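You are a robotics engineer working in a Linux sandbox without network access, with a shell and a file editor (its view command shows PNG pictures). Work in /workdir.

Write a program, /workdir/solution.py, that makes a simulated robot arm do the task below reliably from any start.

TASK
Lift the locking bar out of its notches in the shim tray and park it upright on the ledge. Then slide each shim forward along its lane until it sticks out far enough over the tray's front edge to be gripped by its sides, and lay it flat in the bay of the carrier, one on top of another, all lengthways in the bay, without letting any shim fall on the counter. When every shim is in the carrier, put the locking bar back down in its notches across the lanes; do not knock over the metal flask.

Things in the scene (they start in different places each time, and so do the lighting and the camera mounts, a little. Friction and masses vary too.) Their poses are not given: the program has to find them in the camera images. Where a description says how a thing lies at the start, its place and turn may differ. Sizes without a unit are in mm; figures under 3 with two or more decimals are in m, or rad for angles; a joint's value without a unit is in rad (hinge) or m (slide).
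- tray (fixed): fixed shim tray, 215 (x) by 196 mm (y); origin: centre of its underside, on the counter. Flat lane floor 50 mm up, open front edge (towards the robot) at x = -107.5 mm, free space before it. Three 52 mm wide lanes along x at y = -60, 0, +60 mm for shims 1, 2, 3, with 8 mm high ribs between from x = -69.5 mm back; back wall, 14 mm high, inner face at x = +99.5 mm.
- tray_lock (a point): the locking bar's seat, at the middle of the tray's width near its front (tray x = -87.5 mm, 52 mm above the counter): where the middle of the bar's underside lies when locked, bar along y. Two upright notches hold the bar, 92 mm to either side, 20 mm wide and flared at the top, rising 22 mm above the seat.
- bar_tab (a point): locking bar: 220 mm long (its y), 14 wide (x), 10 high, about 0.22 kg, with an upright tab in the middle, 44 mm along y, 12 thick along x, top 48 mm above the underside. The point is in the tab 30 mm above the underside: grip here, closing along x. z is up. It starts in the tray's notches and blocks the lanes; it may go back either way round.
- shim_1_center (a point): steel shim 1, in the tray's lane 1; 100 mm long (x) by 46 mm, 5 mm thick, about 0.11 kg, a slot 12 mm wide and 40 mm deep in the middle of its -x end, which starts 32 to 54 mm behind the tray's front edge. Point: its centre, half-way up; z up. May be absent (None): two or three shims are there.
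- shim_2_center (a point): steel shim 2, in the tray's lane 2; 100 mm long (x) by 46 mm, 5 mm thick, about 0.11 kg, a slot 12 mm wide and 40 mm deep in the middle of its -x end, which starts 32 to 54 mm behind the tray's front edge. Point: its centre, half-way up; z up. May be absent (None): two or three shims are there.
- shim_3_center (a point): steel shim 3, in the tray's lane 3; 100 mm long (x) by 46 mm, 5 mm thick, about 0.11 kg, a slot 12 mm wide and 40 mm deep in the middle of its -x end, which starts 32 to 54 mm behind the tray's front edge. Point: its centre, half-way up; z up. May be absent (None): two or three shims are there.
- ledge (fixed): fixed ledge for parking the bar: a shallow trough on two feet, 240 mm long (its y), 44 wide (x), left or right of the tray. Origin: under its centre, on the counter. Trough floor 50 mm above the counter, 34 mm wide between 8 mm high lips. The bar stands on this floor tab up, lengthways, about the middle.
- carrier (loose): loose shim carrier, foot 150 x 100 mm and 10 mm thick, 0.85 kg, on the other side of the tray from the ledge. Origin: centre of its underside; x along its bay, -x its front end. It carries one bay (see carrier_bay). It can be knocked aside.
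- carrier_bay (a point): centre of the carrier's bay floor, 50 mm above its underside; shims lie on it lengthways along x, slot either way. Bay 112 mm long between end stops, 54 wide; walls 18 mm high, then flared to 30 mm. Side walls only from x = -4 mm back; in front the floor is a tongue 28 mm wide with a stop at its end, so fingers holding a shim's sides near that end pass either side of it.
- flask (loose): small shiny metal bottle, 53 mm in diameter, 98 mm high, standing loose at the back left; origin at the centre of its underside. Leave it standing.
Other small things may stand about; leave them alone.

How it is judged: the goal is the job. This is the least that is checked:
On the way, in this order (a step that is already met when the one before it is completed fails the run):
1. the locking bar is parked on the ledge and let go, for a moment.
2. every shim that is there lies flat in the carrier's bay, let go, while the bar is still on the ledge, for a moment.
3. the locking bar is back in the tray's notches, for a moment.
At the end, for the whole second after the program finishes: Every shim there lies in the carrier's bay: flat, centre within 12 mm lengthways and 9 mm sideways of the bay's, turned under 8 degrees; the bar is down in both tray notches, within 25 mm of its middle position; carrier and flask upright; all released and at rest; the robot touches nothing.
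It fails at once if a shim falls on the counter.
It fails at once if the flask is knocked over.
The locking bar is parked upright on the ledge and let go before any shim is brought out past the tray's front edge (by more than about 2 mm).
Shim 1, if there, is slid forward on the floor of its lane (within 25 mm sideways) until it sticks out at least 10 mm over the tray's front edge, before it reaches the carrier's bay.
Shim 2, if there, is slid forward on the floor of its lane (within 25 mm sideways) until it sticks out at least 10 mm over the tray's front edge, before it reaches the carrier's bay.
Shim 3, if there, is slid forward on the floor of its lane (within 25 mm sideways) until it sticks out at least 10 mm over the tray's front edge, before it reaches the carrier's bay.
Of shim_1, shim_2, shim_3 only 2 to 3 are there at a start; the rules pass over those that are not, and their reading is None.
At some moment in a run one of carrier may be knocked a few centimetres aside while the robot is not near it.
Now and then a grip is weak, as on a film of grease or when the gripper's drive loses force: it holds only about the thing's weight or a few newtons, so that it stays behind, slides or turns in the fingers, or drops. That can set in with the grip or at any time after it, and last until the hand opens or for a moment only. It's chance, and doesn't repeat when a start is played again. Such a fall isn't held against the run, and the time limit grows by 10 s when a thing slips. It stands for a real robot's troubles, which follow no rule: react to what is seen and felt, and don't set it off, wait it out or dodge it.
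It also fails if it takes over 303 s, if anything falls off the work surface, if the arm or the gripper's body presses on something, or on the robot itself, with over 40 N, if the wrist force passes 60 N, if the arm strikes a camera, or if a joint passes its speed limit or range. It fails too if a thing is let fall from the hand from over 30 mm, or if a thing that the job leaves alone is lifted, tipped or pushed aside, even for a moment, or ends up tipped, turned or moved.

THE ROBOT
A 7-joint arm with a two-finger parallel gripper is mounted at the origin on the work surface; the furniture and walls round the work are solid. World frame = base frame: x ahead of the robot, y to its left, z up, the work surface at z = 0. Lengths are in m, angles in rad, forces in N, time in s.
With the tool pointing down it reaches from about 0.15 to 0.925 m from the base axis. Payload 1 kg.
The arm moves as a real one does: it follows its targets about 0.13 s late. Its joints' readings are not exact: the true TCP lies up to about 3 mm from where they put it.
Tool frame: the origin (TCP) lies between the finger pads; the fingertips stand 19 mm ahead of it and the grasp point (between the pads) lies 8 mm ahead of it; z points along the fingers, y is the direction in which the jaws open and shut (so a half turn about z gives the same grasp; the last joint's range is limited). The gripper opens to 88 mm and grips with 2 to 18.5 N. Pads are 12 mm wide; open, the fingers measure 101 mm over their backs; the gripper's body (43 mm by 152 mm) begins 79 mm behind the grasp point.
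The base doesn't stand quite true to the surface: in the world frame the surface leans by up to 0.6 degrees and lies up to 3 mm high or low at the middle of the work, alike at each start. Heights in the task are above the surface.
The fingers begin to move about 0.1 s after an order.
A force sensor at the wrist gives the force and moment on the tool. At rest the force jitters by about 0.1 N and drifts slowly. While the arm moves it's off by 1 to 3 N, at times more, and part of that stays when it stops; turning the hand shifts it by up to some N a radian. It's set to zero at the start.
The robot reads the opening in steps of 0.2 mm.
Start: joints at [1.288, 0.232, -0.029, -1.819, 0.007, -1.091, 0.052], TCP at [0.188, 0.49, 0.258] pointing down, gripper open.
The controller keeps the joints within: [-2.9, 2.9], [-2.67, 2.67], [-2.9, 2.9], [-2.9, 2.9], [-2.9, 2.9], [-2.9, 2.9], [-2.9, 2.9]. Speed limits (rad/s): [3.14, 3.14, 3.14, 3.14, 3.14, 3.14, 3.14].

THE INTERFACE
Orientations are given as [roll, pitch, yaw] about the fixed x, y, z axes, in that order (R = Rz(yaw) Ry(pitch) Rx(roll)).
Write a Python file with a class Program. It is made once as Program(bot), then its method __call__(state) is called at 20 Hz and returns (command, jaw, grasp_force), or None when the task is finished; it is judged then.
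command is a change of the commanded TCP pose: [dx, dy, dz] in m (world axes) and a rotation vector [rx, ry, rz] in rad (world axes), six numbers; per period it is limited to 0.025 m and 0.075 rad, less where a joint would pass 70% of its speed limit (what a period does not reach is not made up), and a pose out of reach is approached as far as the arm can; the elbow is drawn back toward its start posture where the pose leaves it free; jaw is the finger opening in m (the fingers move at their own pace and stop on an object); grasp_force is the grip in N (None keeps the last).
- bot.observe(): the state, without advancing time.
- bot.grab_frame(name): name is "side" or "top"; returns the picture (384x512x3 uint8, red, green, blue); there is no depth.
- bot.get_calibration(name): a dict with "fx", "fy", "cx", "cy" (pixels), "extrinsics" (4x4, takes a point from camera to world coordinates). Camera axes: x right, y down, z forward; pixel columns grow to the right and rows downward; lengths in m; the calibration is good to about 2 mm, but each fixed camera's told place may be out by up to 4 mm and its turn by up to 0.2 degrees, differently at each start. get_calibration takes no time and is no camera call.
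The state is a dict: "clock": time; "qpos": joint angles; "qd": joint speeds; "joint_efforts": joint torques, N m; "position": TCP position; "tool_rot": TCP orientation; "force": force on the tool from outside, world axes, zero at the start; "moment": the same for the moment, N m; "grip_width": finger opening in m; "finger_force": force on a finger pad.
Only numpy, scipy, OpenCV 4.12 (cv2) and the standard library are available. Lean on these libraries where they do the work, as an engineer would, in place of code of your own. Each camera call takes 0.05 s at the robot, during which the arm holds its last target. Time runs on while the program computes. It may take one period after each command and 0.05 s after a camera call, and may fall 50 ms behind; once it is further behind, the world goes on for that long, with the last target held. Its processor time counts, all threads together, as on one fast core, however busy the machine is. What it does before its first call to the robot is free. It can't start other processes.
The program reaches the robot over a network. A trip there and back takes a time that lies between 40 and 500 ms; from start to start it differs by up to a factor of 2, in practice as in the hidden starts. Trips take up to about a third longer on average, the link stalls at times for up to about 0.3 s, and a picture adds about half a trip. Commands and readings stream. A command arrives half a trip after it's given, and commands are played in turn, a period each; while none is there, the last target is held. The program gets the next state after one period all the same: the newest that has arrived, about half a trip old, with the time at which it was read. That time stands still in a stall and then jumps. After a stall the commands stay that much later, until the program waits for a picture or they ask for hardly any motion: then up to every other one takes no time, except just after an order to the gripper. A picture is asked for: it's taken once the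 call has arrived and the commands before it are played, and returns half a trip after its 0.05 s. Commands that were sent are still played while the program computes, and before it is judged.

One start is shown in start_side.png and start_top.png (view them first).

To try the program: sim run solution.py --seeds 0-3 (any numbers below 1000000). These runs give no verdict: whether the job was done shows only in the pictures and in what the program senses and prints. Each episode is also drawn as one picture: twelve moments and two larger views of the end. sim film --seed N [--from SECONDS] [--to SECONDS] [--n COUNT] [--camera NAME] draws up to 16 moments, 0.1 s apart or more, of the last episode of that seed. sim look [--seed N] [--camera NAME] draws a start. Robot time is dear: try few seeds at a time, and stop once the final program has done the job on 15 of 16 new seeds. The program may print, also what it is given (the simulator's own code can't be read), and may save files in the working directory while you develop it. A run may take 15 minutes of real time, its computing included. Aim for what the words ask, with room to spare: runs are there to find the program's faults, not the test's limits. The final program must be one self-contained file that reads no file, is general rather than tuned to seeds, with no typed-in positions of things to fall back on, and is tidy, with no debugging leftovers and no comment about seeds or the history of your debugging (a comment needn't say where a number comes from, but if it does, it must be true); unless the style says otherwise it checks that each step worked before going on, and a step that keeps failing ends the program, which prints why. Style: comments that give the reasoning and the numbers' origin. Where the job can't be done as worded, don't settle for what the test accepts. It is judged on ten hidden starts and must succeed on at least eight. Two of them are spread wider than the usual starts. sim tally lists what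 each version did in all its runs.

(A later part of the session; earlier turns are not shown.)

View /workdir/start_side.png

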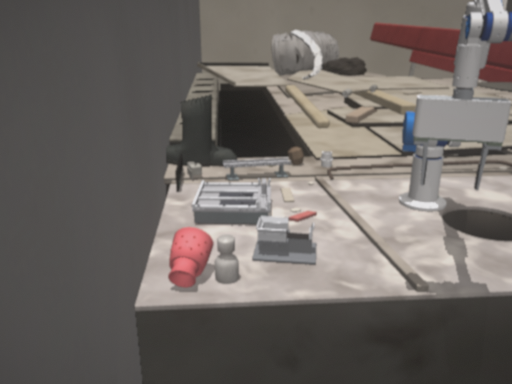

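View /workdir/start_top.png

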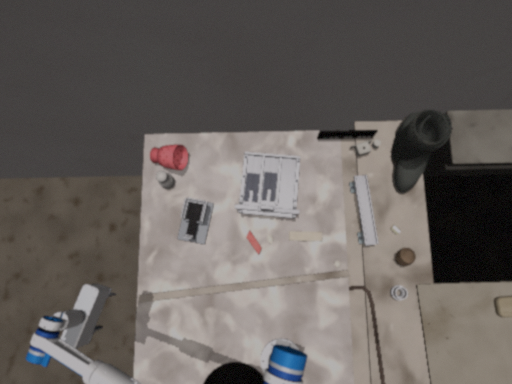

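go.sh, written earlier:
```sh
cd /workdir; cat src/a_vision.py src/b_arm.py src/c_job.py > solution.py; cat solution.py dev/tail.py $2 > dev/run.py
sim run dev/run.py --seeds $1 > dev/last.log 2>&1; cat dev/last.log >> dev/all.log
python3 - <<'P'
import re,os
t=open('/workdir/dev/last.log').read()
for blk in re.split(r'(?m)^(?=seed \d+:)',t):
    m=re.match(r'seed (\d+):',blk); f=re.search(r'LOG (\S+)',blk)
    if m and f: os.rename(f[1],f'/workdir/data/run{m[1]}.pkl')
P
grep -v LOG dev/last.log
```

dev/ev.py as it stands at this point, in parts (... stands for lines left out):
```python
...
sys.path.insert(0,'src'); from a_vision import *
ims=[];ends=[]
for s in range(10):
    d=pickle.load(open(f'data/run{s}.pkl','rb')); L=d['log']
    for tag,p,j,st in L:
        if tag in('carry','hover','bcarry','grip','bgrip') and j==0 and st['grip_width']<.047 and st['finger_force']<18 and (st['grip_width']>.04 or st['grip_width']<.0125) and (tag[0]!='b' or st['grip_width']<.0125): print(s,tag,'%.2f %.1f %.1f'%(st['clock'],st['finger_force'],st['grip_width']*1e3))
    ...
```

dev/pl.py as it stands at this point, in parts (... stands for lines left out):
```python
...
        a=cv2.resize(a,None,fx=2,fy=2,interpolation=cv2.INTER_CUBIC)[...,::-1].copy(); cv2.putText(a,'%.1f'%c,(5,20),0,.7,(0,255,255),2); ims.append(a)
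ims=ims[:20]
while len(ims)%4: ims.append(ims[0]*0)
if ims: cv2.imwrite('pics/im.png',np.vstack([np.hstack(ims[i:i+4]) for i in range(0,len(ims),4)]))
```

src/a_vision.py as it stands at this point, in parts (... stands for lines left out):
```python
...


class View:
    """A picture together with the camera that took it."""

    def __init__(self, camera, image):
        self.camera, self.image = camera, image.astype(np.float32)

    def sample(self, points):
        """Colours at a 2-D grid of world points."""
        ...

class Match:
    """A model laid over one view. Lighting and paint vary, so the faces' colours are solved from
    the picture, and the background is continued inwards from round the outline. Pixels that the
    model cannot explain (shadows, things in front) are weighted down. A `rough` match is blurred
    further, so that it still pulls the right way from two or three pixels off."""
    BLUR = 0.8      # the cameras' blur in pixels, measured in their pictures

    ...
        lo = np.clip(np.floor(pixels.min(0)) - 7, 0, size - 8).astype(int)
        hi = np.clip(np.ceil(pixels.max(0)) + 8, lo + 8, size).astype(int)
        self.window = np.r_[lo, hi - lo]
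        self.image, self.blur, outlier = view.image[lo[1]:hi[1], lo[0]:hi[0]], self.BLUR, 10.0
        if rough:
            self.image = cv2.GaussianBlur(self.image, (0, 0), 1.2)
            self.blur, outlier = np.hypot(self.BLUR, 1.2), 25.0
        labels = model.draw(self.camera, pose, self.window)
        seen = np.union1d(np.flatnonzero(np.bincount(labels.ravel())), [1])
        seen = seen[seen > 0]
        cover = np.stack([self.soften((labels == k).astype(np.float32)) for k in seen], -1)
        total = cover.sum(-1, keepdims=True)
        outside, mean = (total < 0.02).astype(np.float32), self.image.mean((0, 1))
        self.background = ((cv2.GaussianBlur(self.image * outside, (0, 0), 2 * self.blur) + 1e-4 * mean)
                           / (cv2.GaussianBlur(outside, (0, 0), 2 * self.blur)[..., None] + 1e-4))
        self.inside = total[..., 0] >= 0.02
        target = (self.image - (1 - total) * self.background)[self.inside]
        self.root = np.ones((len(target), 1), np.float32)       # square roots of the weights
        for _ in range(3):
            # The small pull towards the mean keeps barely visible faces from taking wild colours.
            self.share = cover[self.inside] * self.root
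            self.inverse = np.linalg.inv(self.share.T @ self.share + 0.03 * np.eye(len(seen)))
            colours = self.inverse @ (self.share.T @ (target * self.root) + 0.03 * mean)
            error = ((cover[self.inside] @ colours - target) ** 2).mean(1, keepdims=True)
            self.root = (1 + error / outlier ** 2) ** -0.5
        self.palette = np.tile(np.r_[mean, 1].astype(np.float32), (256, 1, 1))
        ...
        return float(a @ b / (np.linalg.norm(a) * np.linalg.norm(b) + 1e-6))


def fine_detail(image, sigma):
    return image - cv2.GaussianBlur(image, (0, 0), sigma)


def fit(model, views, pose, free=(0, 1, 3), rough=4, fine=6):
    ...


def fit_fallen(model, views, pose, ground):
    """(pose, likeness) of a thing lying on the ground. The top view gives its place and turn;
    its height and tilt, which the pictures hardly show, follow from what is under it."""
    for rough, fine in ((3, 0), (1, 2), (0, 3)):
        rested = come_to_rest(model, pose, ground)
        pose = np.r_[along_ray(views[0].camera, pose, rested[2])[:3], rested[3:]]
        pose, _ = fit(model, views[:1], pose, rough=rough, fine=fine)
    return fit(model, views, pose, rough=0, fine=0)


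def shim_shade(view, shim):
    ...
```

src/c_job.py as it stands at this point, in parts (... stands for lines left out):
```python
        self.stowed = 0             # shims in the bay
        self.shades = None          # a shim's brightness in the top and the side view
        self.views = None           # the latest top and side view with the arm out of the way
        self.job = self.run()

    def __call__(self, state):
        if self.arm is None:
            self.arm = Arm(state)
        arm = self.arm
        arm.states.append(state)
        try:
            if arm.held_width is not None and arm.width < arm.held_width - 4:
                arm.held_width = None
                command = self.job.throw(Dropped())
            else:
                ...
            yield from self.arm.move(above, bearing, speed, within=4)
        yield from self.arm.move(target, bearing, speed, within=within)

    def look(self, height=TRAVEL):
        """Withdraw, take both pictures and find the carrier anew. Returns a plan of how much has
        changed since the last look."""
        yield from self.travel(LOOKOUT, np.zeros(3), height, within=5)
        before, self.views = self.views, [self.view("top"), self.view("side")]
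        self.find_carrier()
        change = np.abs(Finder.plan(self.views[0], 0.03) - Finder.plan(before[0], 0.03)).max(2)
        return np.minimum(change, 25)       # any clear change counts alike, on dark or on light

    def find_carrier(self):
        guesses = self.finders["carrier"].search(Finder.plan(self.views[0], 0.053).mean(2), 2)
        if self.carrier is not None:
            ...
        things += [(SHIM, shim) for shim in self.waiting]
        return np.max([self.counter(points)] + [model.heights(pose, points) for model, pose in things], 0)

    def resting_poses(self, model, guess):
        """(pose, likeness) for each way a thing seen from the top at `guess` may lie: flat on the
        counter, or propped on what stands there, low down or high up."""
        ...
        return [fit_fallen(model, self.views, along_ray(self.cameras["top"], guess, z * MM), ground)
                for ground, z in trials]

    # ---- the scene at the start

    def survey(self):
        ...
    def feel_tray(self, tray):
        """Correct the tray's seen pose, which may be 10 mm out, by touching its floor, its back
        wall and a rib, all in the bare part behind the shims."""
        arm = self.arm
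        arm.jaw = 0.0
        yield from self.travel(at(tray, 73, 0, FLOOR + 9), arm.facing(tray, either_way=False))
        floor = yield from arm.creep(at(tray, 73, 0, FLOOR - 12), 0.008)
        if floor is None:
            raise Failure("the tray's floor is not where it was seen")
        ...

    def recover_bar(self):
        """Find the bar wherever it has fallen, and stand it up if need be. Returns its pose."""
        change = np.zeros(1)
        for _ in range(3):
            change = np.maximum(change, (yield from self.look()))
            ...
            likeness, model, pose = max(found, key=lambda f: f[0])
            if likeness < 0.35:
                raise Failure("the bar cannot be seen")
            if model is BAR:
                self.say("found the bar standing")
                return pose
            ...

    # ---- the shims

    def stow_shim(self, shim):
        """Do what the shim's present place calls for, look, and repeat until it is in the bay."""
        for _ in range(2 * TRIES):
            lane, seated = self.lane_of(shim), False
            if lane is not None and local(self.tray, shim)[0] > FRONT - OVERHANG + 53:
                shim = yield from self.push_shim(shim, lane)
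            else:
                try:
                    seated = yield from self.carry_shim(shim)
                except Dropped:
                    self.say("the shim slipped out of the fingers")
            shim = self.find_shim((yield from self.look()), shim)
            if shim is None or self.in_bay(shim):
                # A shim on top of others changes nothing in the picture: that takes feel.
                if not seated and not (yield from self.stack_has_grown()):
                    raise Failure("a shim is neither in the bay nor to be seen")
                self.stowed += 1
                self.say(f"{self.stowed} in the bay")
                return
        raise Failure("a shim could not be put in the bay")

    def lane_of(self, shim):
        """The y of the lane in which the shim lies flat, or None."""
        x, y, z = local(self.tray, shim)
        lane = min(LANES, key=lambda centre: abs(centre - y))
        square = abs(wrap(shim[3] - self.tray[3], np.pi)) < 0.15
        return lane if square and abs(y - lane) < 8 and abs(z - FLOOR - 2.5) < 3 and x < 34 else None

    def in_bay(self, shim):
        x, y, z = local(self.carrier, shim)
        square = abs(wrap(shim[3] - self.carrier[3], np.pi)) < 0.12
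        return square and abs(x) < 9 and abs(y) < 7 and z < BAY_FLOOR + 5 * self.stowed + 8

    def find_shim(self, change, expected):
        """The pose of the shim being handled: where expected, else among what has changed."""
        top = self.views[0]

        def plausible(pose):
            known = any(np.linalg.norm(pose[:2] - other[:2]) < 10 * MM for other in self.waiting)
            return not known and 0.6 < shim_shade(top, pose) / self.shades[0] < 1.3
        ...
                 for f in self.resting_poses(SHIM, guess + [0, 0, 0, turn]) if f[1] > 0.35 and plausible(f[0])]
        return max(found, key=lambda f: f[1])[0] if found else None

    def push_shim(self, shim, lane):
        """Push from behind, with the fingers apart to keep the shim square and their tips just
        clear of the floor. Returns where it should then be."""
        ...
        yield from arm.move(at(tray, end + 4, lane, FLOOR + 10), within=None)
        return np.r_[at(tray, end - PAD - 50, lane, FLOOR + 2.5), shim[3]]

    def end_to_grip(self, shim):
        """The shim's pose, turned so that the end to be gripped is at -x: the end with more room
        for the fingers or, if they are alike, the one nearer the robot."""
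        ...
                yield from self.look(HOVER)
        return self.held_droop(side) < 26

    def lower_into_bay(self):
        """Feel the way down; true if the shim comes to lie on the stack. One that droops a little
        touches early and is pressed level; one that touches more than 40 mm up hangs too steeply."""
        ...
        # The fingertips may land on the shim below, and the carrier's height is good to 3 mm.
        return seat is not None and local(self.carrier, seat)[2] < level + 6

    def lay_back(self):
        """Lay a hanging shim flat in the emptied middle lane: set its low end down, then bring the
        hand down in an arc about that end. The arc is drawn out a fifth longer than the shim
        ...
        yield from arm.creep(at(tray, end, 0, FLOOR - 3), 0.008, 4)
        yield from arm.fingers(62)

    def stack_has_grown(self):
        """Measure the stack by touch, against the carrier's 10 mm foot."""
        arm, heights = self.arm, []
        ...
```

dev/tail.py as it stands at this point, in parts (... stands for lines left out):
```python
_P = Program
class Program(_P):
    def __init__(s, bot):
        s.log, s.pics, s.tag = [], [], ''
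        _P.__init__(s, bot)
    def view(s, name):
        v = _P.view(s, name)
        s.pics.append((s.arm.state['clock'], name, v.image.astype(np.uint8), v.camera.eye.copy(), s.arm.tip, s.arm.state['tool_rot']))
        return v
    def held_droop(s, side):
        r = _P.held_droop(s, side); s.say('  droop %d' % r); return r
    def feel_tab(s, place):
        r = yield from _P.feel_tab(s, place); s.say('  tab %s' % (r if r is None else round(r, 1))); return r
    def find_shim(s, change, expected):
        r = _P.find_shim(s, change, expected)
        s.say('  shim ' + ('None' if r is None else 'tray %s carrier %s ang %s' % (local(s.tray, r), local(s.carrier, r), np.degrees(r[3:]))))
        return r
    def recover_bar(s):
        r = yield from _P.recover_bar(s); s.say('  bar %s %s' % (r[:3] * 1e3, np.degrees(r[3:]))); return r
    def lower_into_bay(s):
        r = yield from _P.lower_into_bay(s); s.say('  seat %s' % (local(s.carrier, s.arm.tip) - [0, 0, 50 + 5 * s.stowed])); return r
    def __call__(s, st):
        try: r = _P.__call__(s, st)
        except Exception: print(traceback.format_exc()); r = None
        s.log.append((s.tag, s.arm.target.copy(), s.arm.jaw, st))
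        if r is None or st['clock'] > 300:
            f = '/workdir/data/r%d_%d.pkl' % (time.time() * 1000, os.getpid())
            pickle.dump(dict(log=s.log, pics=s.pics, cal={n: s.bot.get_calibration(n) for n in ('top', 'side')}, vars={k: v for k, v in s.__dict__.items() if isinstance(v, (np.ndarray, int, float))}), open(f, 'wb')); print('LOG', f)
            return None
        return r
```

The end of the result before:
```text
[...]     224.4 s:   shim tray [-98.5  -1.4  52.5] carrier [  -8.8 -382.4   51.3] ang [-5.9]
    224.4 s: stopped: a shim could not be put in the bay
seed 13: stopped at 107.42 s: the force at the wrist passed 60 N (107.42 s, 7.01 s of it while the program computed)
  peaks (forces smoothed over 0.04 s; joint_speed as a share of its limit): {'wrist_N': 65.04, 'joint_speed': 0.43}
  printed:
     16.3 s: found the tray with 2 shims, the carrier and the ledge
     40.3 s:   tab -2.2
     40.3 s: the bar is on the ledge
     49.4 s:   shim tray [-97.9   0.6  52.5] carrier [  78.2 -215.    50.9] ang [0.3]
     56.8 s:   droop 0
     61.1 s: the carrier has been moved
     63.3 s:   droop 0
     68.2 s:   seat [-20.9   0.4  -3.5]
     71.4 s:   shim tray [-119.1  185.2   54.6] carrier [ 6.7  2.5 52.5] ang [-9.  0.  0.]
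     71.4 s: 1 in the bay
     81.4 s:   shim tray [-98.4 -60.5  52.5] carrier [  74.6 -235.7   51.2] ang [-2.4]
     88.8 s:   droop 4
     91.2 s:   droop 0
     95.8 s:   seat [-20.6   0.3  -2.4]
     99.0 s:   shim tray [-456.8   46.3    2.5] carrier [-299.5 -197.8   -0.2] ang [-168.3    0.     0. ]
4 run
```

```bash
cd /workdir; cat > dev/v.py <<'E'
import sys,pickle,cv2,numpy as np
# v.py seed:time:cam ...
ims=[]
for a in sys.argv[1:]:
    s,t,n=a.split(':'); d=pickle.load(open(f'data/run{s}.pkl','rb'))
    c,_,I,*_=min([p for p in d['pics'] if p[1][0]==n[0]],key=lambda p:abs(p[0]-float(t)))
    a=I[130:330,130:390] if n[0]=='t' else I[120:320,150:410]
    a=cv2.resize(a,None,fx=2.4,fy=2.4,interpolation=cv2.INTER_CUBIC)[...,::-1].copy(); cv2.putText(a,'%s %.1f'%(s,c),(5,20),0,.7,(0,255,255),2); ims.append(a)
while len(ims)%3: ims.append(ims[0]*0)
cv2.imwrite('pics/im.png',np.vstack([np.hstack(ims[i:i+3]) for i in range(0,len(ims),3)]))
E
python3 dev/v.py 10:47:t 10:55:s 10:82:t 10:82:s 10:96:t 10:107:t 12:47:t 12:67:t 12:67:s 12:127:t 12:127:s 11:70:t; sim film --seed 13 --from 97 --to 107.4 --n 8 --camera top
```

View /workdir/pics/im.png

```text
picture: /workdir/pics/part_0_13.png
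```

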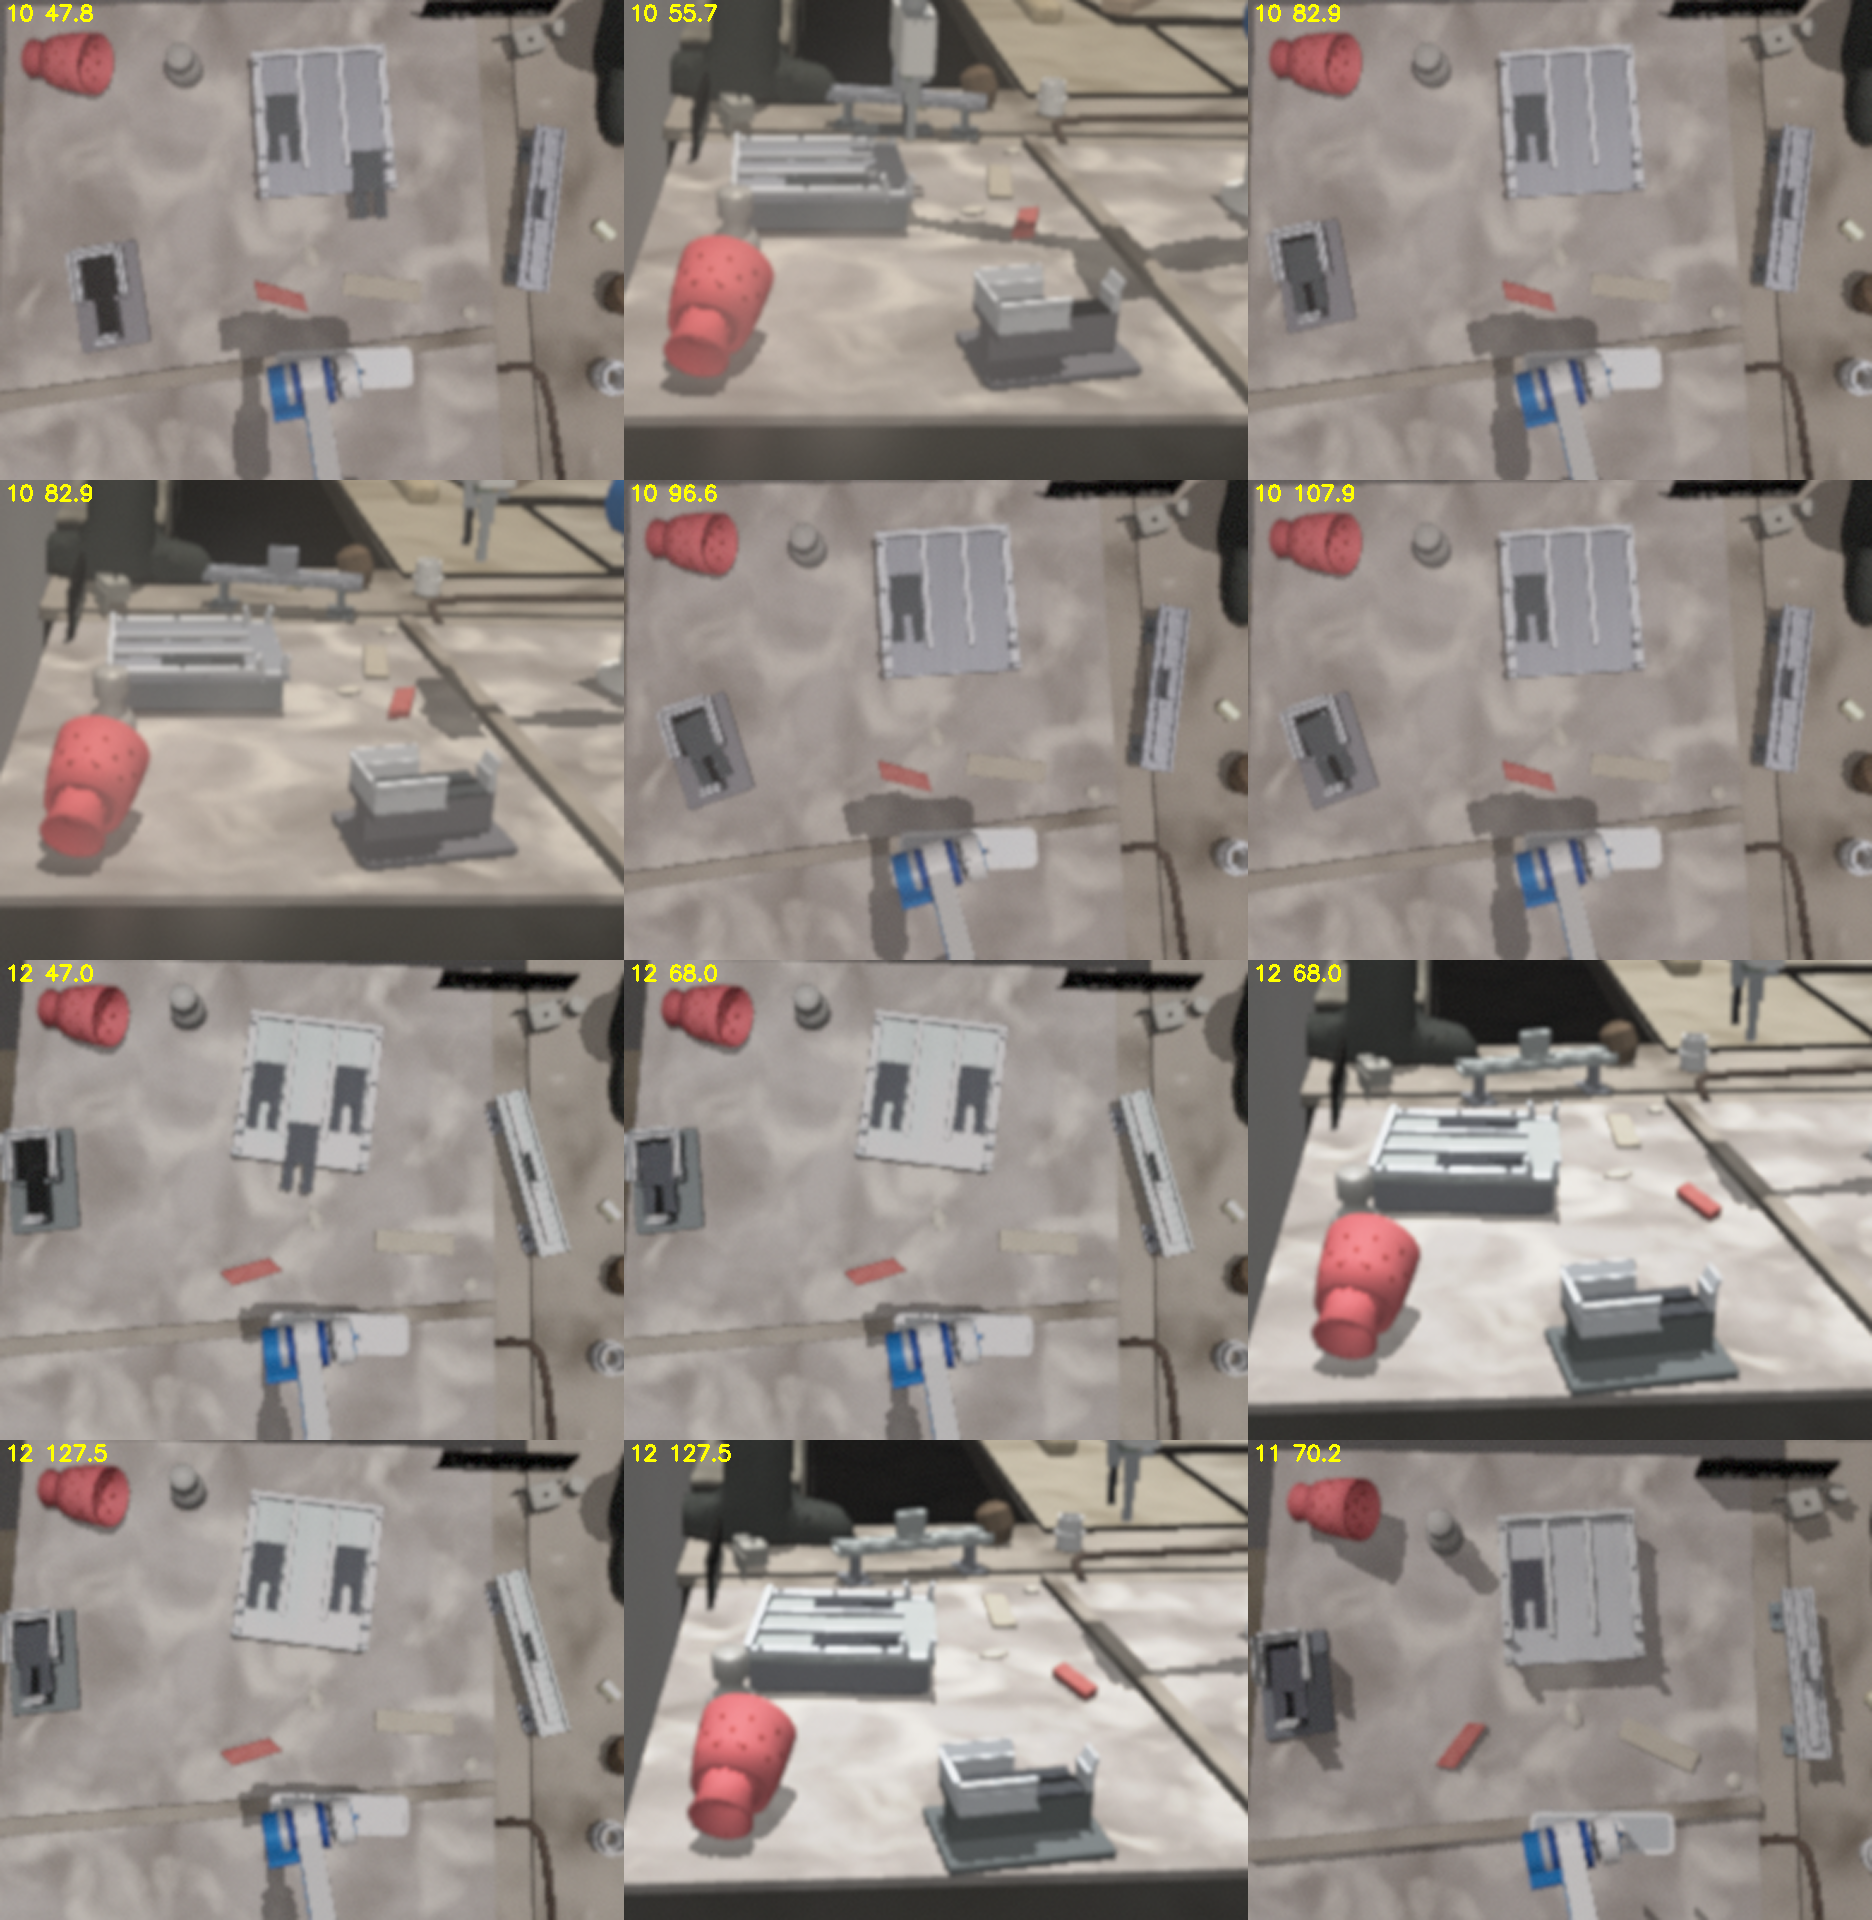

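```bash
cd /workdir; python3 - <<'E'
s=open('src/a_vision.py').read()
def rep(a,b):
    global s
    assert a in s,a
    s=s.replace(a,b)
rep('''    """A picture together with the camera that took it."""

    def __init__(self, camera, image):
        self.camera, self.image = camera, image.astype(np.float32)
''','''    """A picture, the camera that took it and, if known, how it looks without the thing sought."""

    def __init__(self, camera, image, backdrop=None):
        self.camera, self.image, self.backdrop = camera, image.astype(np.float32), backdrop

    def without(self, model, pose):
        """The picture with this thing painted out."""
        height, width = self.image.shape[:2]
        drawn = model.draw(self.camera, pose, np.array([0, 0, width, height]))
        mask = cv2.dilate(cv2.resize(drawn, (width, height), interpolation=cv2.INTER_NEAREST), np.ones((5, 5)))
        return cv2.inpaint(self.image.astype(np.uint8), mask, 3, cv2.INPAINT_TELEA).astype(np.float32)
''')
rep('''    the picture, and the background is continued inwards from round the outline. Pixels that the
    model cannot explain (shadows, things in front) are weighted down. A `rough` match is blurred
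    further, so that it still pulls the right way from two or three pixels off."""''','''    the picture, and the background, unless known, is continued inwards from round the outline.
    Pixels that the model cannot explain (shadows, things in front) are weighted down. A `rough`
    match is blurred further, so that it still pulls the right way from a few pixels off."""''')
rep('''        self.image, self.blur, outlier = view.image[lo[1]:hi[1], lo[0]:hi[0]], self.BLUR, 10.0
        if rough:
            self.image = cv2.GaussianBlur(self.image, (0, 0), 1.2)
            self.blur, outlier = np.hypot(self.BLUR, 1.2), 25.0
''','''        self.blur, outlier = (np.hypot(self.BLUR, 1.2), 25.0) if rough else (self.BLUR, 10.0)

        def crop(image):
            part = image[lo[1]:hi[1], lo[0]:hi[0]]
            return cv2.GaussianBlur(part, (0, 0), 1.2) if rough else part
        self.image = crop(view.image)
''')
rep('''        self.background = ((cv2.GaussianBlur(self.image * outside, (0, 0), 2 * self.blur) + 1e-4 * mean)
                           / (cv2.GaussianBlur(outside, (0, 0), 2 * self.blur)[..., None] + 1e-4))
''','''        if view.backdrop is not None:
            self.background = crop(view.backdrop)
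        else:
            self.background = ((cv2.GaussianBlur(self.image * outside, (0, 0), 2 * self.blur) + 1e-4 * mean)
                               / (cv2.GaussianBlur(outside, (0, 0), 2 * self.blur)[..., None] + 1e-4))
''')
rep('''

def fine_detail''','''
    def gain(self, pose):
        """How many pixels the model explains that the backdrop does not, less those it spoils."""
        before, after = (difference(self.image, image) ** 2 for image in (self.background, self.render(pose)))
        return float((before - after).sum())


def difference(first, second):
    """0 to 1 per pixel. Any clear change (25 grey levels) counts alike, on dark or on light."""
    return np.minimum(np.linalg.norm(first - second, axis=2) / (25 * np.sqrt(3)), 1).astype(np.float32)


def fine_detail''')
rep('''    """(pose, likeness) of a thing lying''','''    """(gain, pose) of a thing lying''')
rep('''    return fit(model, views, pose, rough=0, fine=0)
''','''    return sum(Match(model, view, pose).gain(pose) for view in views), pose
''')
s=s[:s.index("def droop")]+'''def seen_level(side, pivot, yaw, reach, shade, slack):
    """Whether the side view shows the far end of the held shim, `reach` mm from its pivot between
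    the pads, within `slack` degrees of level. Anything as dark as a shim will pass for it."""
    for angle in np.radians(np.arange(0, slack + 1, 4)):
        shim = np.r_[pivot, yaw, angle]
        points = np.array([[at(shim, reach - back, y, 0) for back in range(6, 36, 4)] for y in (-10, 0, 10)])
        if np.mean(side.sample(points).mean(2) < 1.35 * shade) > 0.8:
            return True
    return False
'''
open('src/a_vision.py','w').write(s)

s=open('src/c_job.py').read()
rep('''        self.job = self.run()''','''        self.backdrops = None       # how they look without the thing being handled
        self.job = self.run()''')
a=s.index("    def look(self"); b=s.index("    def find_carrier")
s=s[:a]+'''    def look(self, height=TRAVEL):
        """Withdraw, take both pictures and find the carrier anew."""
        yield from self.travel(LOOKOUT, np.zeros(3), height, within=5)
        self.views = [self.view("top"), self.view("side")]
        self.find_carrier()

'''+s[b:]
a=s.index("    def resting_poses"); b=s.index("    # ---- the scene at the start")
s=s[:a]+'''    def find_fallen(self, finder, shapes, lighter_than=np.inf):
        """Search what has come into the top view for a fallen thing, in any of its `shapes`
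        (model, turn), lying on the counter or propped low or high on what stands there.
        Returns (gain, pose, model) for every such way, best first."""
        views = [View(v.camera, v.image, backdrop) for v, backdrop in zip(self.views, self.backdrops)]
        top = views[0].camera
        now, before = (Finder.plan(View(top, image), 0.03) for image in (views[0].image, views[0].backdrop))
        clear_of_arm = np.hypot(*np.meshgrid(Finder.XS, Finder.YS)) > LOOKOUT[0] + 0.06
        change = difference(now, before) * clear_of_arm * (now.mean(2) < lighter_than)
        found = []
        for _, x, y, yaw in self.finders[finder].search(change, 3, noise=0.2):
            for model, turn in shapes:
                for ground, z in ((self.counter, 0), (self.ground, 20), (self.ground, 65)):
                    guess = along_ray(top, np.array([x, y, 0.03, yaw + turn]), z * MM)
                    found.append((*fit_fallen(model, views, guess, ground), model))
        return sorted(found, key=lambda f: -f[0])

'''+s[b:]
rep('''        arm = self.arm
        for _ in range(TRIES):
            try:
                yield from self.carry_bar''','''        arm = self.arm
        self.backdrops = [view.without(BAR, bar) for view in self.views]
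        for _ in range(TRIES):
            try:
                yield from self.carry_bar''')
a=s.index("        change = np.zeros(1)"); b=s.index("            if model is BAR")
s=s[:a]+'''        for _ in range(3):
            yield from self.look()
            gain, pose, model = self.find_fallen("bar", [(BAR, 0), (FALLEN_BAR, 0), (FALLEN_BAR, np.pi)])[0]
            if gain < 40:
                raise Failure("the bar cannot be seen")
'''+s[b:]
a=s.index("    def stow_shim"); b=s.index("    def lane_of")
s=s[:a]+'''    def stow_shim(self, shim):
        """Do what the shim's present place calls for, look, and repeat until it is in the bay."""
        for _ in range(2 * TRIES):
            lane, seated = self.lane_of(shim), False
            if lane is not None:
                self.backdrops = [view.without(SHIM, shim) for view in self.views]
            if lane is not None and local(self.tray, shim)[0] > FRONT - OVERHANG + 53:
                shim = yield from self.push_shim(shim, lane)
            else:
                try:
                    seated = yield from self.carry_shim(shim)
                except Dropped:
                    self.say("the shim slipped out of the fingers")
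            rim = self.rim_shades()
            yield from self.look()
            if seated and np.sum(self.rim_shades() < 0.6 * rim) < 3:
                break
            shim = self.find_shim(shim)
            # In the bay a shim is dark on dark, or hidden on top of another: that takes feel.
            if shim is None or np.linalg.norm(local(self.carrier, shim)[:2]) < 20:
                if (yield from self.stack_has_grown()):
                    break
                yield from self.look()
                shim = self.find_shim(shim)
            if shim is None:
                raise Failure("a shim is neither in the bay nor to be seen")
        else:
            raise Failure("a shim could not be put in the bay")
        self.stowed += 1
        self.say(f"{self.stowed} in the bay")

    def rim_shades(self):
        """Brightness along the tops of the bay's pale walls; a shim caught on one darkens it."""
        rim = [(x, 35 * s) for x in range(4, 60, 8) for s in (-1, 1)]
        rim += [(64 * s, y) for y in (-8, -4, 0, 4, 8) for s in (-1, 1)]
        return self.views[0].sample(np.array([[at(self.carrier, x, y, 80) for x, y in rim]])).mean(2)

'''+s[b:]
a=s.index("    def in_bay"); b=s.index("    def push_shim")
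s=s[:a]+'''    def find_shim(self, expected):
        """The pose of the shim being handled, or None: where expected, or wherever it has fallen."""
        top = self.views[0]

        def plausible(pose):
            known = any(np.linalg.norm(pose[:2] - other[:2]) < 10 * MM for other in self.waiting)
            return not known and 0.6 < shim_shade(top, pose) / self.shades[0] < 1.3

        if expected is not None and self.lane_of(expected) is not None:
            pose, likeness = fit(SHIM, [top], expected)     # there it scores 0.7 or more
            if likeness > 0.6 and plausible(pose) and self.lane_of(pose) is not None:
                return pose
        found = self.find_fallen("shim", [(SHIM, 0), (SHIM, np.pi)], 1.4 * self.shades[0])
        # A shim covers about 350 pixels of the top view alone.
        return next((pose for gain, pose, _ in found if gain > 100 and plausible(pose)), None)

'''+s[b:]
a=s.index("    def end_to_grip"); b=s.index("    def stack_has_grown")
t=s[s.index("    def lower_into_bay"):b].replace("SHIM_GRIP","grip").replace("def lower_into_bay(self)","def lower_into_bay(self, grip)").replace("def lay_back(self)","def lay_back(self, grip)")
s=s[:a]+'''    def choose_grip(self, shim):
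        """(the shim's pose turned so that the end to grip is at -x, the x to grip it at). Room for
        the fingers comes first, then a grip near the middle, then the end nearer the robot."""
        def merit(choice):
            pose, grip = choice
            beside = np.array([at(pose, grip + x, y * s, -2.5)
                               for x in (-PAD - 2, 0, PAD + 2) for y in (26, 32, 38) for s in (-1, 1)])
            room = (beside[:, 2] - self.ground(beside)).min() / MM
            return min(room, -1) + grip / 20 - local(pose, np.zeros(3))[0] / 1000
        turned = np.r_[shim[:3], Rotation.from_matrix(attitude(shim) * [-1, -1, 1]).as_euler("ZYX")]
        return max([(pose, grip) for pose in (shim, turned) for grip in (SHIM_GRIP, -32, -43)], key=merit)

    def held_level(self, side, grip, slack):
        pivot = self.arm.tip + (SHIM_DEPTH + 2.5) * UP
        return seen_level(side, pivot, self.arm.bearing[0], 50 - grip, self.shades[1], slack)

    def carry_shim(self, shim):
        """One try, which ends with the shim let go. True if it was felt to seat in the bay."""
        arm, in_lane = self.arm, self.lane_of(shim) is not None
        shim, grip = (shim, SHIM_GRIP) if in_lane else self.choose_grip(shim)
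        if in_lane:
            shim = np.r_[shim[:3], self.tray[3] + wrap(shim[3] - self.tray[3], np.pi)]
        yield from arm.rise(TRAVEL)
        arm.jaw = 64 * MM
        above = at(shim, grip, 0, max(90 - shim[2] / MM, 25))
        yield from self.travel(above, arm.facing(shim, either_way=False))
        zero = yield from arm.feel()
        touched = yield from arm.creep(at(shim, grip, 0, 6), 0.035, zero=zero)
        if touched is None:
            touched = yield from arm.creep(at(shim, grip, 0, -2.5 - SHIM_DEPTH), 0.012, zero=zero)
        if touched is not None:
            yield from arm.move(arm.target + 0.7 * UP)
            if local(shim, touched)[2] > 6:     # not on what the shim lies on, but well above it
                self.say("the fingers are blocked")
                return False
        empty, start = (yield from arm.feel()), arm.target
        if not (yield from arm.grasp(46)):
            self.say("the fingers missed the shim")
            yield from arm.fingers(64)
            return False
        yield from arm.move(start + 28 * UP, speed=0.04)
        weight = (empty - (yield from arm.feel()))[2]       # about 1.1 N
        if weight < 0.5 or in_lane and not self.held_level(self.view("side"), grip, 8):
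            self.say("the shim did not come up level: putting it down for a new grip")
            yield from arm.creep(start, 0.02, 5)
            yield from arm.fingers(64)
            return False
        if (yield from self.hover_over_bay(grip)) and (yield from self.lower_into_bay(grip)):
            yield from arm.fingers(62)
            return True
        self.say("the shim has turned in the fingers or will not seat: laying it back on the tray")
        yield from self.lay_back(grip)
        return False

    def hover_over_bay(self, grip):
        """Bring the shim over the bay; true if it is still nearly level. The carrier may have been
        knocked since the last look; with the hand over it, only the side camera can tell."""
        arm = self.arm
        for looked_again in (False, True):
            over = np.r_[at(self.carrier, grip, 0, 0)[:2], HOVER]
            yield from self.travel(over, arm.facing(self.carrier, either_way=False), HOVER)
            side = self.view("side")
            seen, likeness = fit(CARRIERS[self.stowed], [side], self.carrier)
            if looked_again or likeness > 0.5 and np.linalg.norm(seen[:2] - self.carrier[:2]) < 6 * MM:
                return self.held_level(side, grip, 20)
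            yield from self.look(HOVER)
            self.backdrops = [view.image for view in self.views]

'''+t+s[b:]
open('src/c_job.py','w').write(s)
s=open('dev/tail.py').read()
a=s.index("    def held_droop"); b=s.index("    def feel_tab")
s=s[:a]+'''    def held_level(s, *a):
        r = _P.held_level(s, *a)
        if not r: s.say('  not level')
        return r
    def find_fallen(s, *a):
        s.ff.append(dict(args=a[0], t=s.arm.state['clock'], views=[(v.camera.eye.copy(), v.image.astype(np.uint8)) for v in s.views], back=[b.astype(np.uint8) for b in s.backdrops], v={k: getattr(s, k) for k in ('tray', 'ledge', 'carrier', 'stowed', 'shades')}, waiting=list(s.waiting)))
        r = _P.find_fallen(s, *a)
        for g, p, m in r[:3]: s.say('    cand %d %s %s %s' % (g, p[:3] * 1e3, np.degrees(p[3:]), 'side' if m is FALLEN_BAR else ''))
        return r
    def choose_grip(s, shim):
        r = _P.choose_grip(s, shim); s.say('  grip %s %d' % (np.degrees(r[0][3:]), r[1])); return r
'''+s[b:]
s=s.replace("change, expected","expected").replace("lower_into_bay(s)","lower_into_bay(s, g)").replace("s.log, s.pics, s.tag = [], [], ''","s.log, s.pics, s.tag, s.ff = [], [], '', []").replace("dict(log=s.log,","dict(ff=s.ff, log=s.log,")
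s=s.replace("if r is None or st['clock'] > 300:","if r is None or st['clock'] > 300 or np.abs(st['force']).max() > 48:")
open('dev/tail.py','w').write(s)
E
cat > dev/fault.py <<'E'

_Q = Program
class Program(_Q):
    """dev only: fakes weak grips through the grip force and the jaw"""
    def __init__(s, bot):
        _Q.__init__(s, bot); s.rng = np.random.default_rng(); s.plan = None; s.was = False; s.count = 0
    def __call__(s, st):
        r = _Q.__call__(s, st)
        if r is None: return r
        c, jaw, f = r; t = st['clock']; h = s.arm.held_width
        if h is not None and not s.was:
            kind = 'bar' if h < 20 else 'shim'
            s.plan = None
            if s.count < MAXF and kind in KINDS and s.rng.random() < PROB:
                s.count += 1
                s.plan = (s.rng.choice(KINDS[kind]), t + s.rng.uniform(*TIMES[kind]), h); s.say('FAULT planned %s %s at %.1f' % (kind, s.plan[0], s.plan[1]))
        s.was = h is not None
        if s.plan:
            k, t0, w = s.plan; dt = t - t0
            if jaw > 0: s.plan = None
            elif dt > 0:
                if k == 'weak': f = 2.0
                if k == 'brief' and dt < .6: f = 2.0
                if k == 'drop':
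                    lead = .5 if w > 20 else 0
                    if dt < lead + .45: f = 2.0
                    if lead < dt < lead + .45: jaw = (w + 2) * MM
        return c, jaw, f
E
cat dev/fault.py - > dev/f1.py <<'E'
MAXF=2; PROB=.8; KINDS={'shim':['weak','drop','drop']}; TIMES={'shim':(0,8)}
E
bash dev/go.sh 10-13 dev/f1.py | grep -v drawn
```

```text
seed 10: ran (83.52 s, 6.48 s of it while the program computed)
  peaks (forces smoothed over 0.04 s; joint_speed as a share of its limit): {'wrist_N': 10.55, 'joint_speed': 0.43}
  printed:
     15.5 s: found the tray with 2 shims, the carrier and the ledge
     38.0 s:   tab -2.1
     38.0 s: the bar is on the ledge
     47.2 s:   shim tray [-97.6 -59.6  52.5] carrier [  89.  -399.4   49.6] ang [0.6]
     54.7 s: FAULT planned shim drop at 56.8
     58.1 s: the shim slipped out of the fingers
     59.5 s: the carrier has been moved
     59.5 s:     cand 405 [356.2 348.2  -1.1] [-168.8    0.     0. ] 
     59.5 s:     cand 397 [356.7 347.8  -1.1] [9.4 0.  0. ] 
     59.5 s:     cand 381 [367.9 344.3  52.3] [-166.2   35.   -52.6] 
     59.5 s:   shim None
     80.2 s:     cand 403 [356.3 348.   -1.1] [-168.7    0.     0. ] 
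     80.2 s:     cand 399 [356.1 347.9  -1.1] [11.6  0.   0. ] 
     80.2 s:     cand 387 [368.1 347.1  33.9] [-24.    8.1  78.4] 
     80.2 s:   shim None
     80.2 s: stopped: a shim is neither in the bay nor to be seen
seed 11: ran (161.04 s, 7.86 s of it while the program computed)
  peaks (forces smoothed over 0.04 s; joint_speed as a share of its limit): {'wrist_N': 11.73, 'joint_speed': 0.46}
  printed:
     16.2 s: found the tray with 2 shims, the carrier and the ledge
     39.9 s:   tab -2.3
     39.9 s: the bar is on the ledge
     49.3 s: the carrier has been moved
     49.3 s:   shim tray [-97.3  -1.1  52.5] carrier [ -16.1 -401.7   51.2] ang [5.5]
     56.5 s: FAULT planned shim drop at 64.2
     65.6 s:   seat [-20.6   0.4   0.7]
     70.4 s: 1 in the bay
     80.7 s:   shim tray [-97.3  59.4  52.5] carrier [ -11.7 -340.9   50.9] ang [6.1]
     87.4 s: FAULT planned shim weak at 92.9
     93.3 s:   seat [-20.3   0.9  62. ]
     93.3 s: the shim has turned in the fingers or will not seat: laying it back on the tray
    106.9 s:     cand 521 [510.3  29.6  49.2] [5.2 0.  0. ] 
    106.9 s:     cand 521 [510.3  29.6  49.2] [5.2 0.  0. ] 
    106.9 s:     cand 472 [513.2  29.9  49.2] [5.2 0.  0. ] 
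    106.9 s:   shim tray [-67.   -0.3  52.5] carrier [  13.5 -403.    50.9] ang [5.2 0.  0. ]
    116.4 s:   shim tray [-97.    0.5  52.5] carrier [ -16.2 -399.7   50.9] ang [5.]
    132.3 s:   seat [-20.5   0.6  -0.8]
    137.2 s: 2 in the bay
    158.9 s:   tab -0.2
    158.9 s: the bar is in its notches
    158.9 s: done
seed 12: ran (200.72 s, 8.75 s of it while the program computed)
  peaks (forces smoothed over 0.04 s; joint_speed as a share of its limit): {'wrist_N': 13.69, 'joint_speed': 0.43}
  printed:
     15.2 s: found the tray with 3 shims, the carrier and the ledge
     38.5 s:   tab -2.2
     38.5 s: the bar is on the ledge
     47.2 s: the carrier has been moved
     47.2 s:   shim tray [-98.6  -0.8  52.5] carrier [ -12.8 -382.1   51.4] ang [-6.3]
     54.6 s: FAULT planned shim weak at 59.8
     60.7 s:   seat [-19.7   0.5  68.7]
     60.7 s: the shim has turned in the fingers or will not seat: laying it back on the tray
     74.5 s:   shim tray [-85.   -0.2  52.5] carrier [   0.4 -384.9   51.4] ang [-5.7]
     82.2 s:   shim tray [-98.6   1.6  52.5] carrier [ -12.3 -380.    51.4] ang [-6.3]
     88.5 s: FAULT planned shim drop at 90.8
     92.0 s: the shim slipped out of the fingers
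     95.0 s:     cand 711 [490.3 207.2  -0.9] [-176.5    0.     0. ] 
     95.0 s:     cand 711 [490.3 207.2  -0.9] [-176.5    0.     0. ] 
     95.0 s:     cand 711 [490.3 207.2  -0.9] [-176.5    0.     0. ] 
     95.0 s:   shim tray [-107.5  155.     2.5] carrier [  16.2 -228.6    1.1] ang [-176.5    0.     0. ]
     95.0 s:   grip [3.5 0.  0. ] -21
    111.4 s:   seat [-20.7   0.4   1.9]
    116.2 s: 1 in the bay
    126.9 s:   shim tray [-98.9 -58.3  52.5] carrier [ -25.5 -436.6   52.2] ang [-7.1]
    142.5 s:   seat [-20.5   0.6   1. ]
    147.3 s: 2 in the bay
    157.4 s:   shim tray [-98.8  61.3  52.5] carrier [   2.9 -319.9   51.2] ang [-5.4]
    172.6 s:   seat [-20.2   0.5  -1.2]
    177.3 s: 3 in the bay
    198.8 s:   tab 0.0
    198.8 s: the bar is in its notches
    198.8 s: done
seed 13: ran (151.81 s, 9.35 s of it while the program computed)
  peaks (forces smoothed over 0.04 s; joint_speed as a share of its limit): {'wrist_N': 19.76, 'joint_speed': 0.44}
  printed:
     15.9 s: found the tray with 2 shims, the carrier and the ledge
     39.2 s:   tab -2.2
     39.2 s: the bar is on the ledge
     48.8 s:   shim tray [-97.9   0.5  52.5] carrier [  78.3 -215.1   50.9] ang [0.4]
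     61.0 s: the carrier has been moved
     68.0 s:   seat [-20.9   0.4  -3.3]
     71.2 s: 1 in the bay
     81.0 s:   shim tray [-98.3 -60.3  52.5] carrier [  74.5 -235.4   51.2] ang [-0.9]
     87.2 s: FAULT planned shim drop at 88.8
     90.0 s: the shim slipped out of the fingers
     91.3 s:     cand 560 [ 413.1 -115.9   -1. ] [144.3   0.    0. ] 
     91.3 s:     cand 560 [ 413.1 -115.9   -1. ] [144.3   0.    0. ] 
     91.3 s:     cand 560 [ 413.1 -115.9   -1. ] [144.3   0.    0. ] 
     91.3 s:   shim tray [-187.7 -137.     2.5] carrier [   1.7 -328.     1.1] ang [144.3   0.    0. ]
     91.3 s:   grip [-35.7   0.    0. ] -21
    100.4 s: FAULT planned shim drop at 103.3
    104.5 s: the shim slipped out of the fingers
    106.0 s:     cand 716 [431.4 322.   -1. ] [84.6  0.   0. ] 
    106.0 s:     cand 715 [431.4 322.   -1. ] [84.7  0.   0. ] 
    106.0 s:     cand 715 [431.4 322.   -1. ] [84.7  0.   0. ] 
    106.0 s:   shim tray [-165.7  300.8    2.5] carrier [-61.9 105.    1.3] ang [84.6  0.   0. ]
    106.0 s:   grip [84.6  0.   0. ] -21
    126.0 s:   seat [-20.2   0.7   0.7]
    129.4 s: 2 in the bay
    149.8 s:   tab -0.1
    149.8 s: the bar is in its notches
    149.8 s: done
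4 run
```

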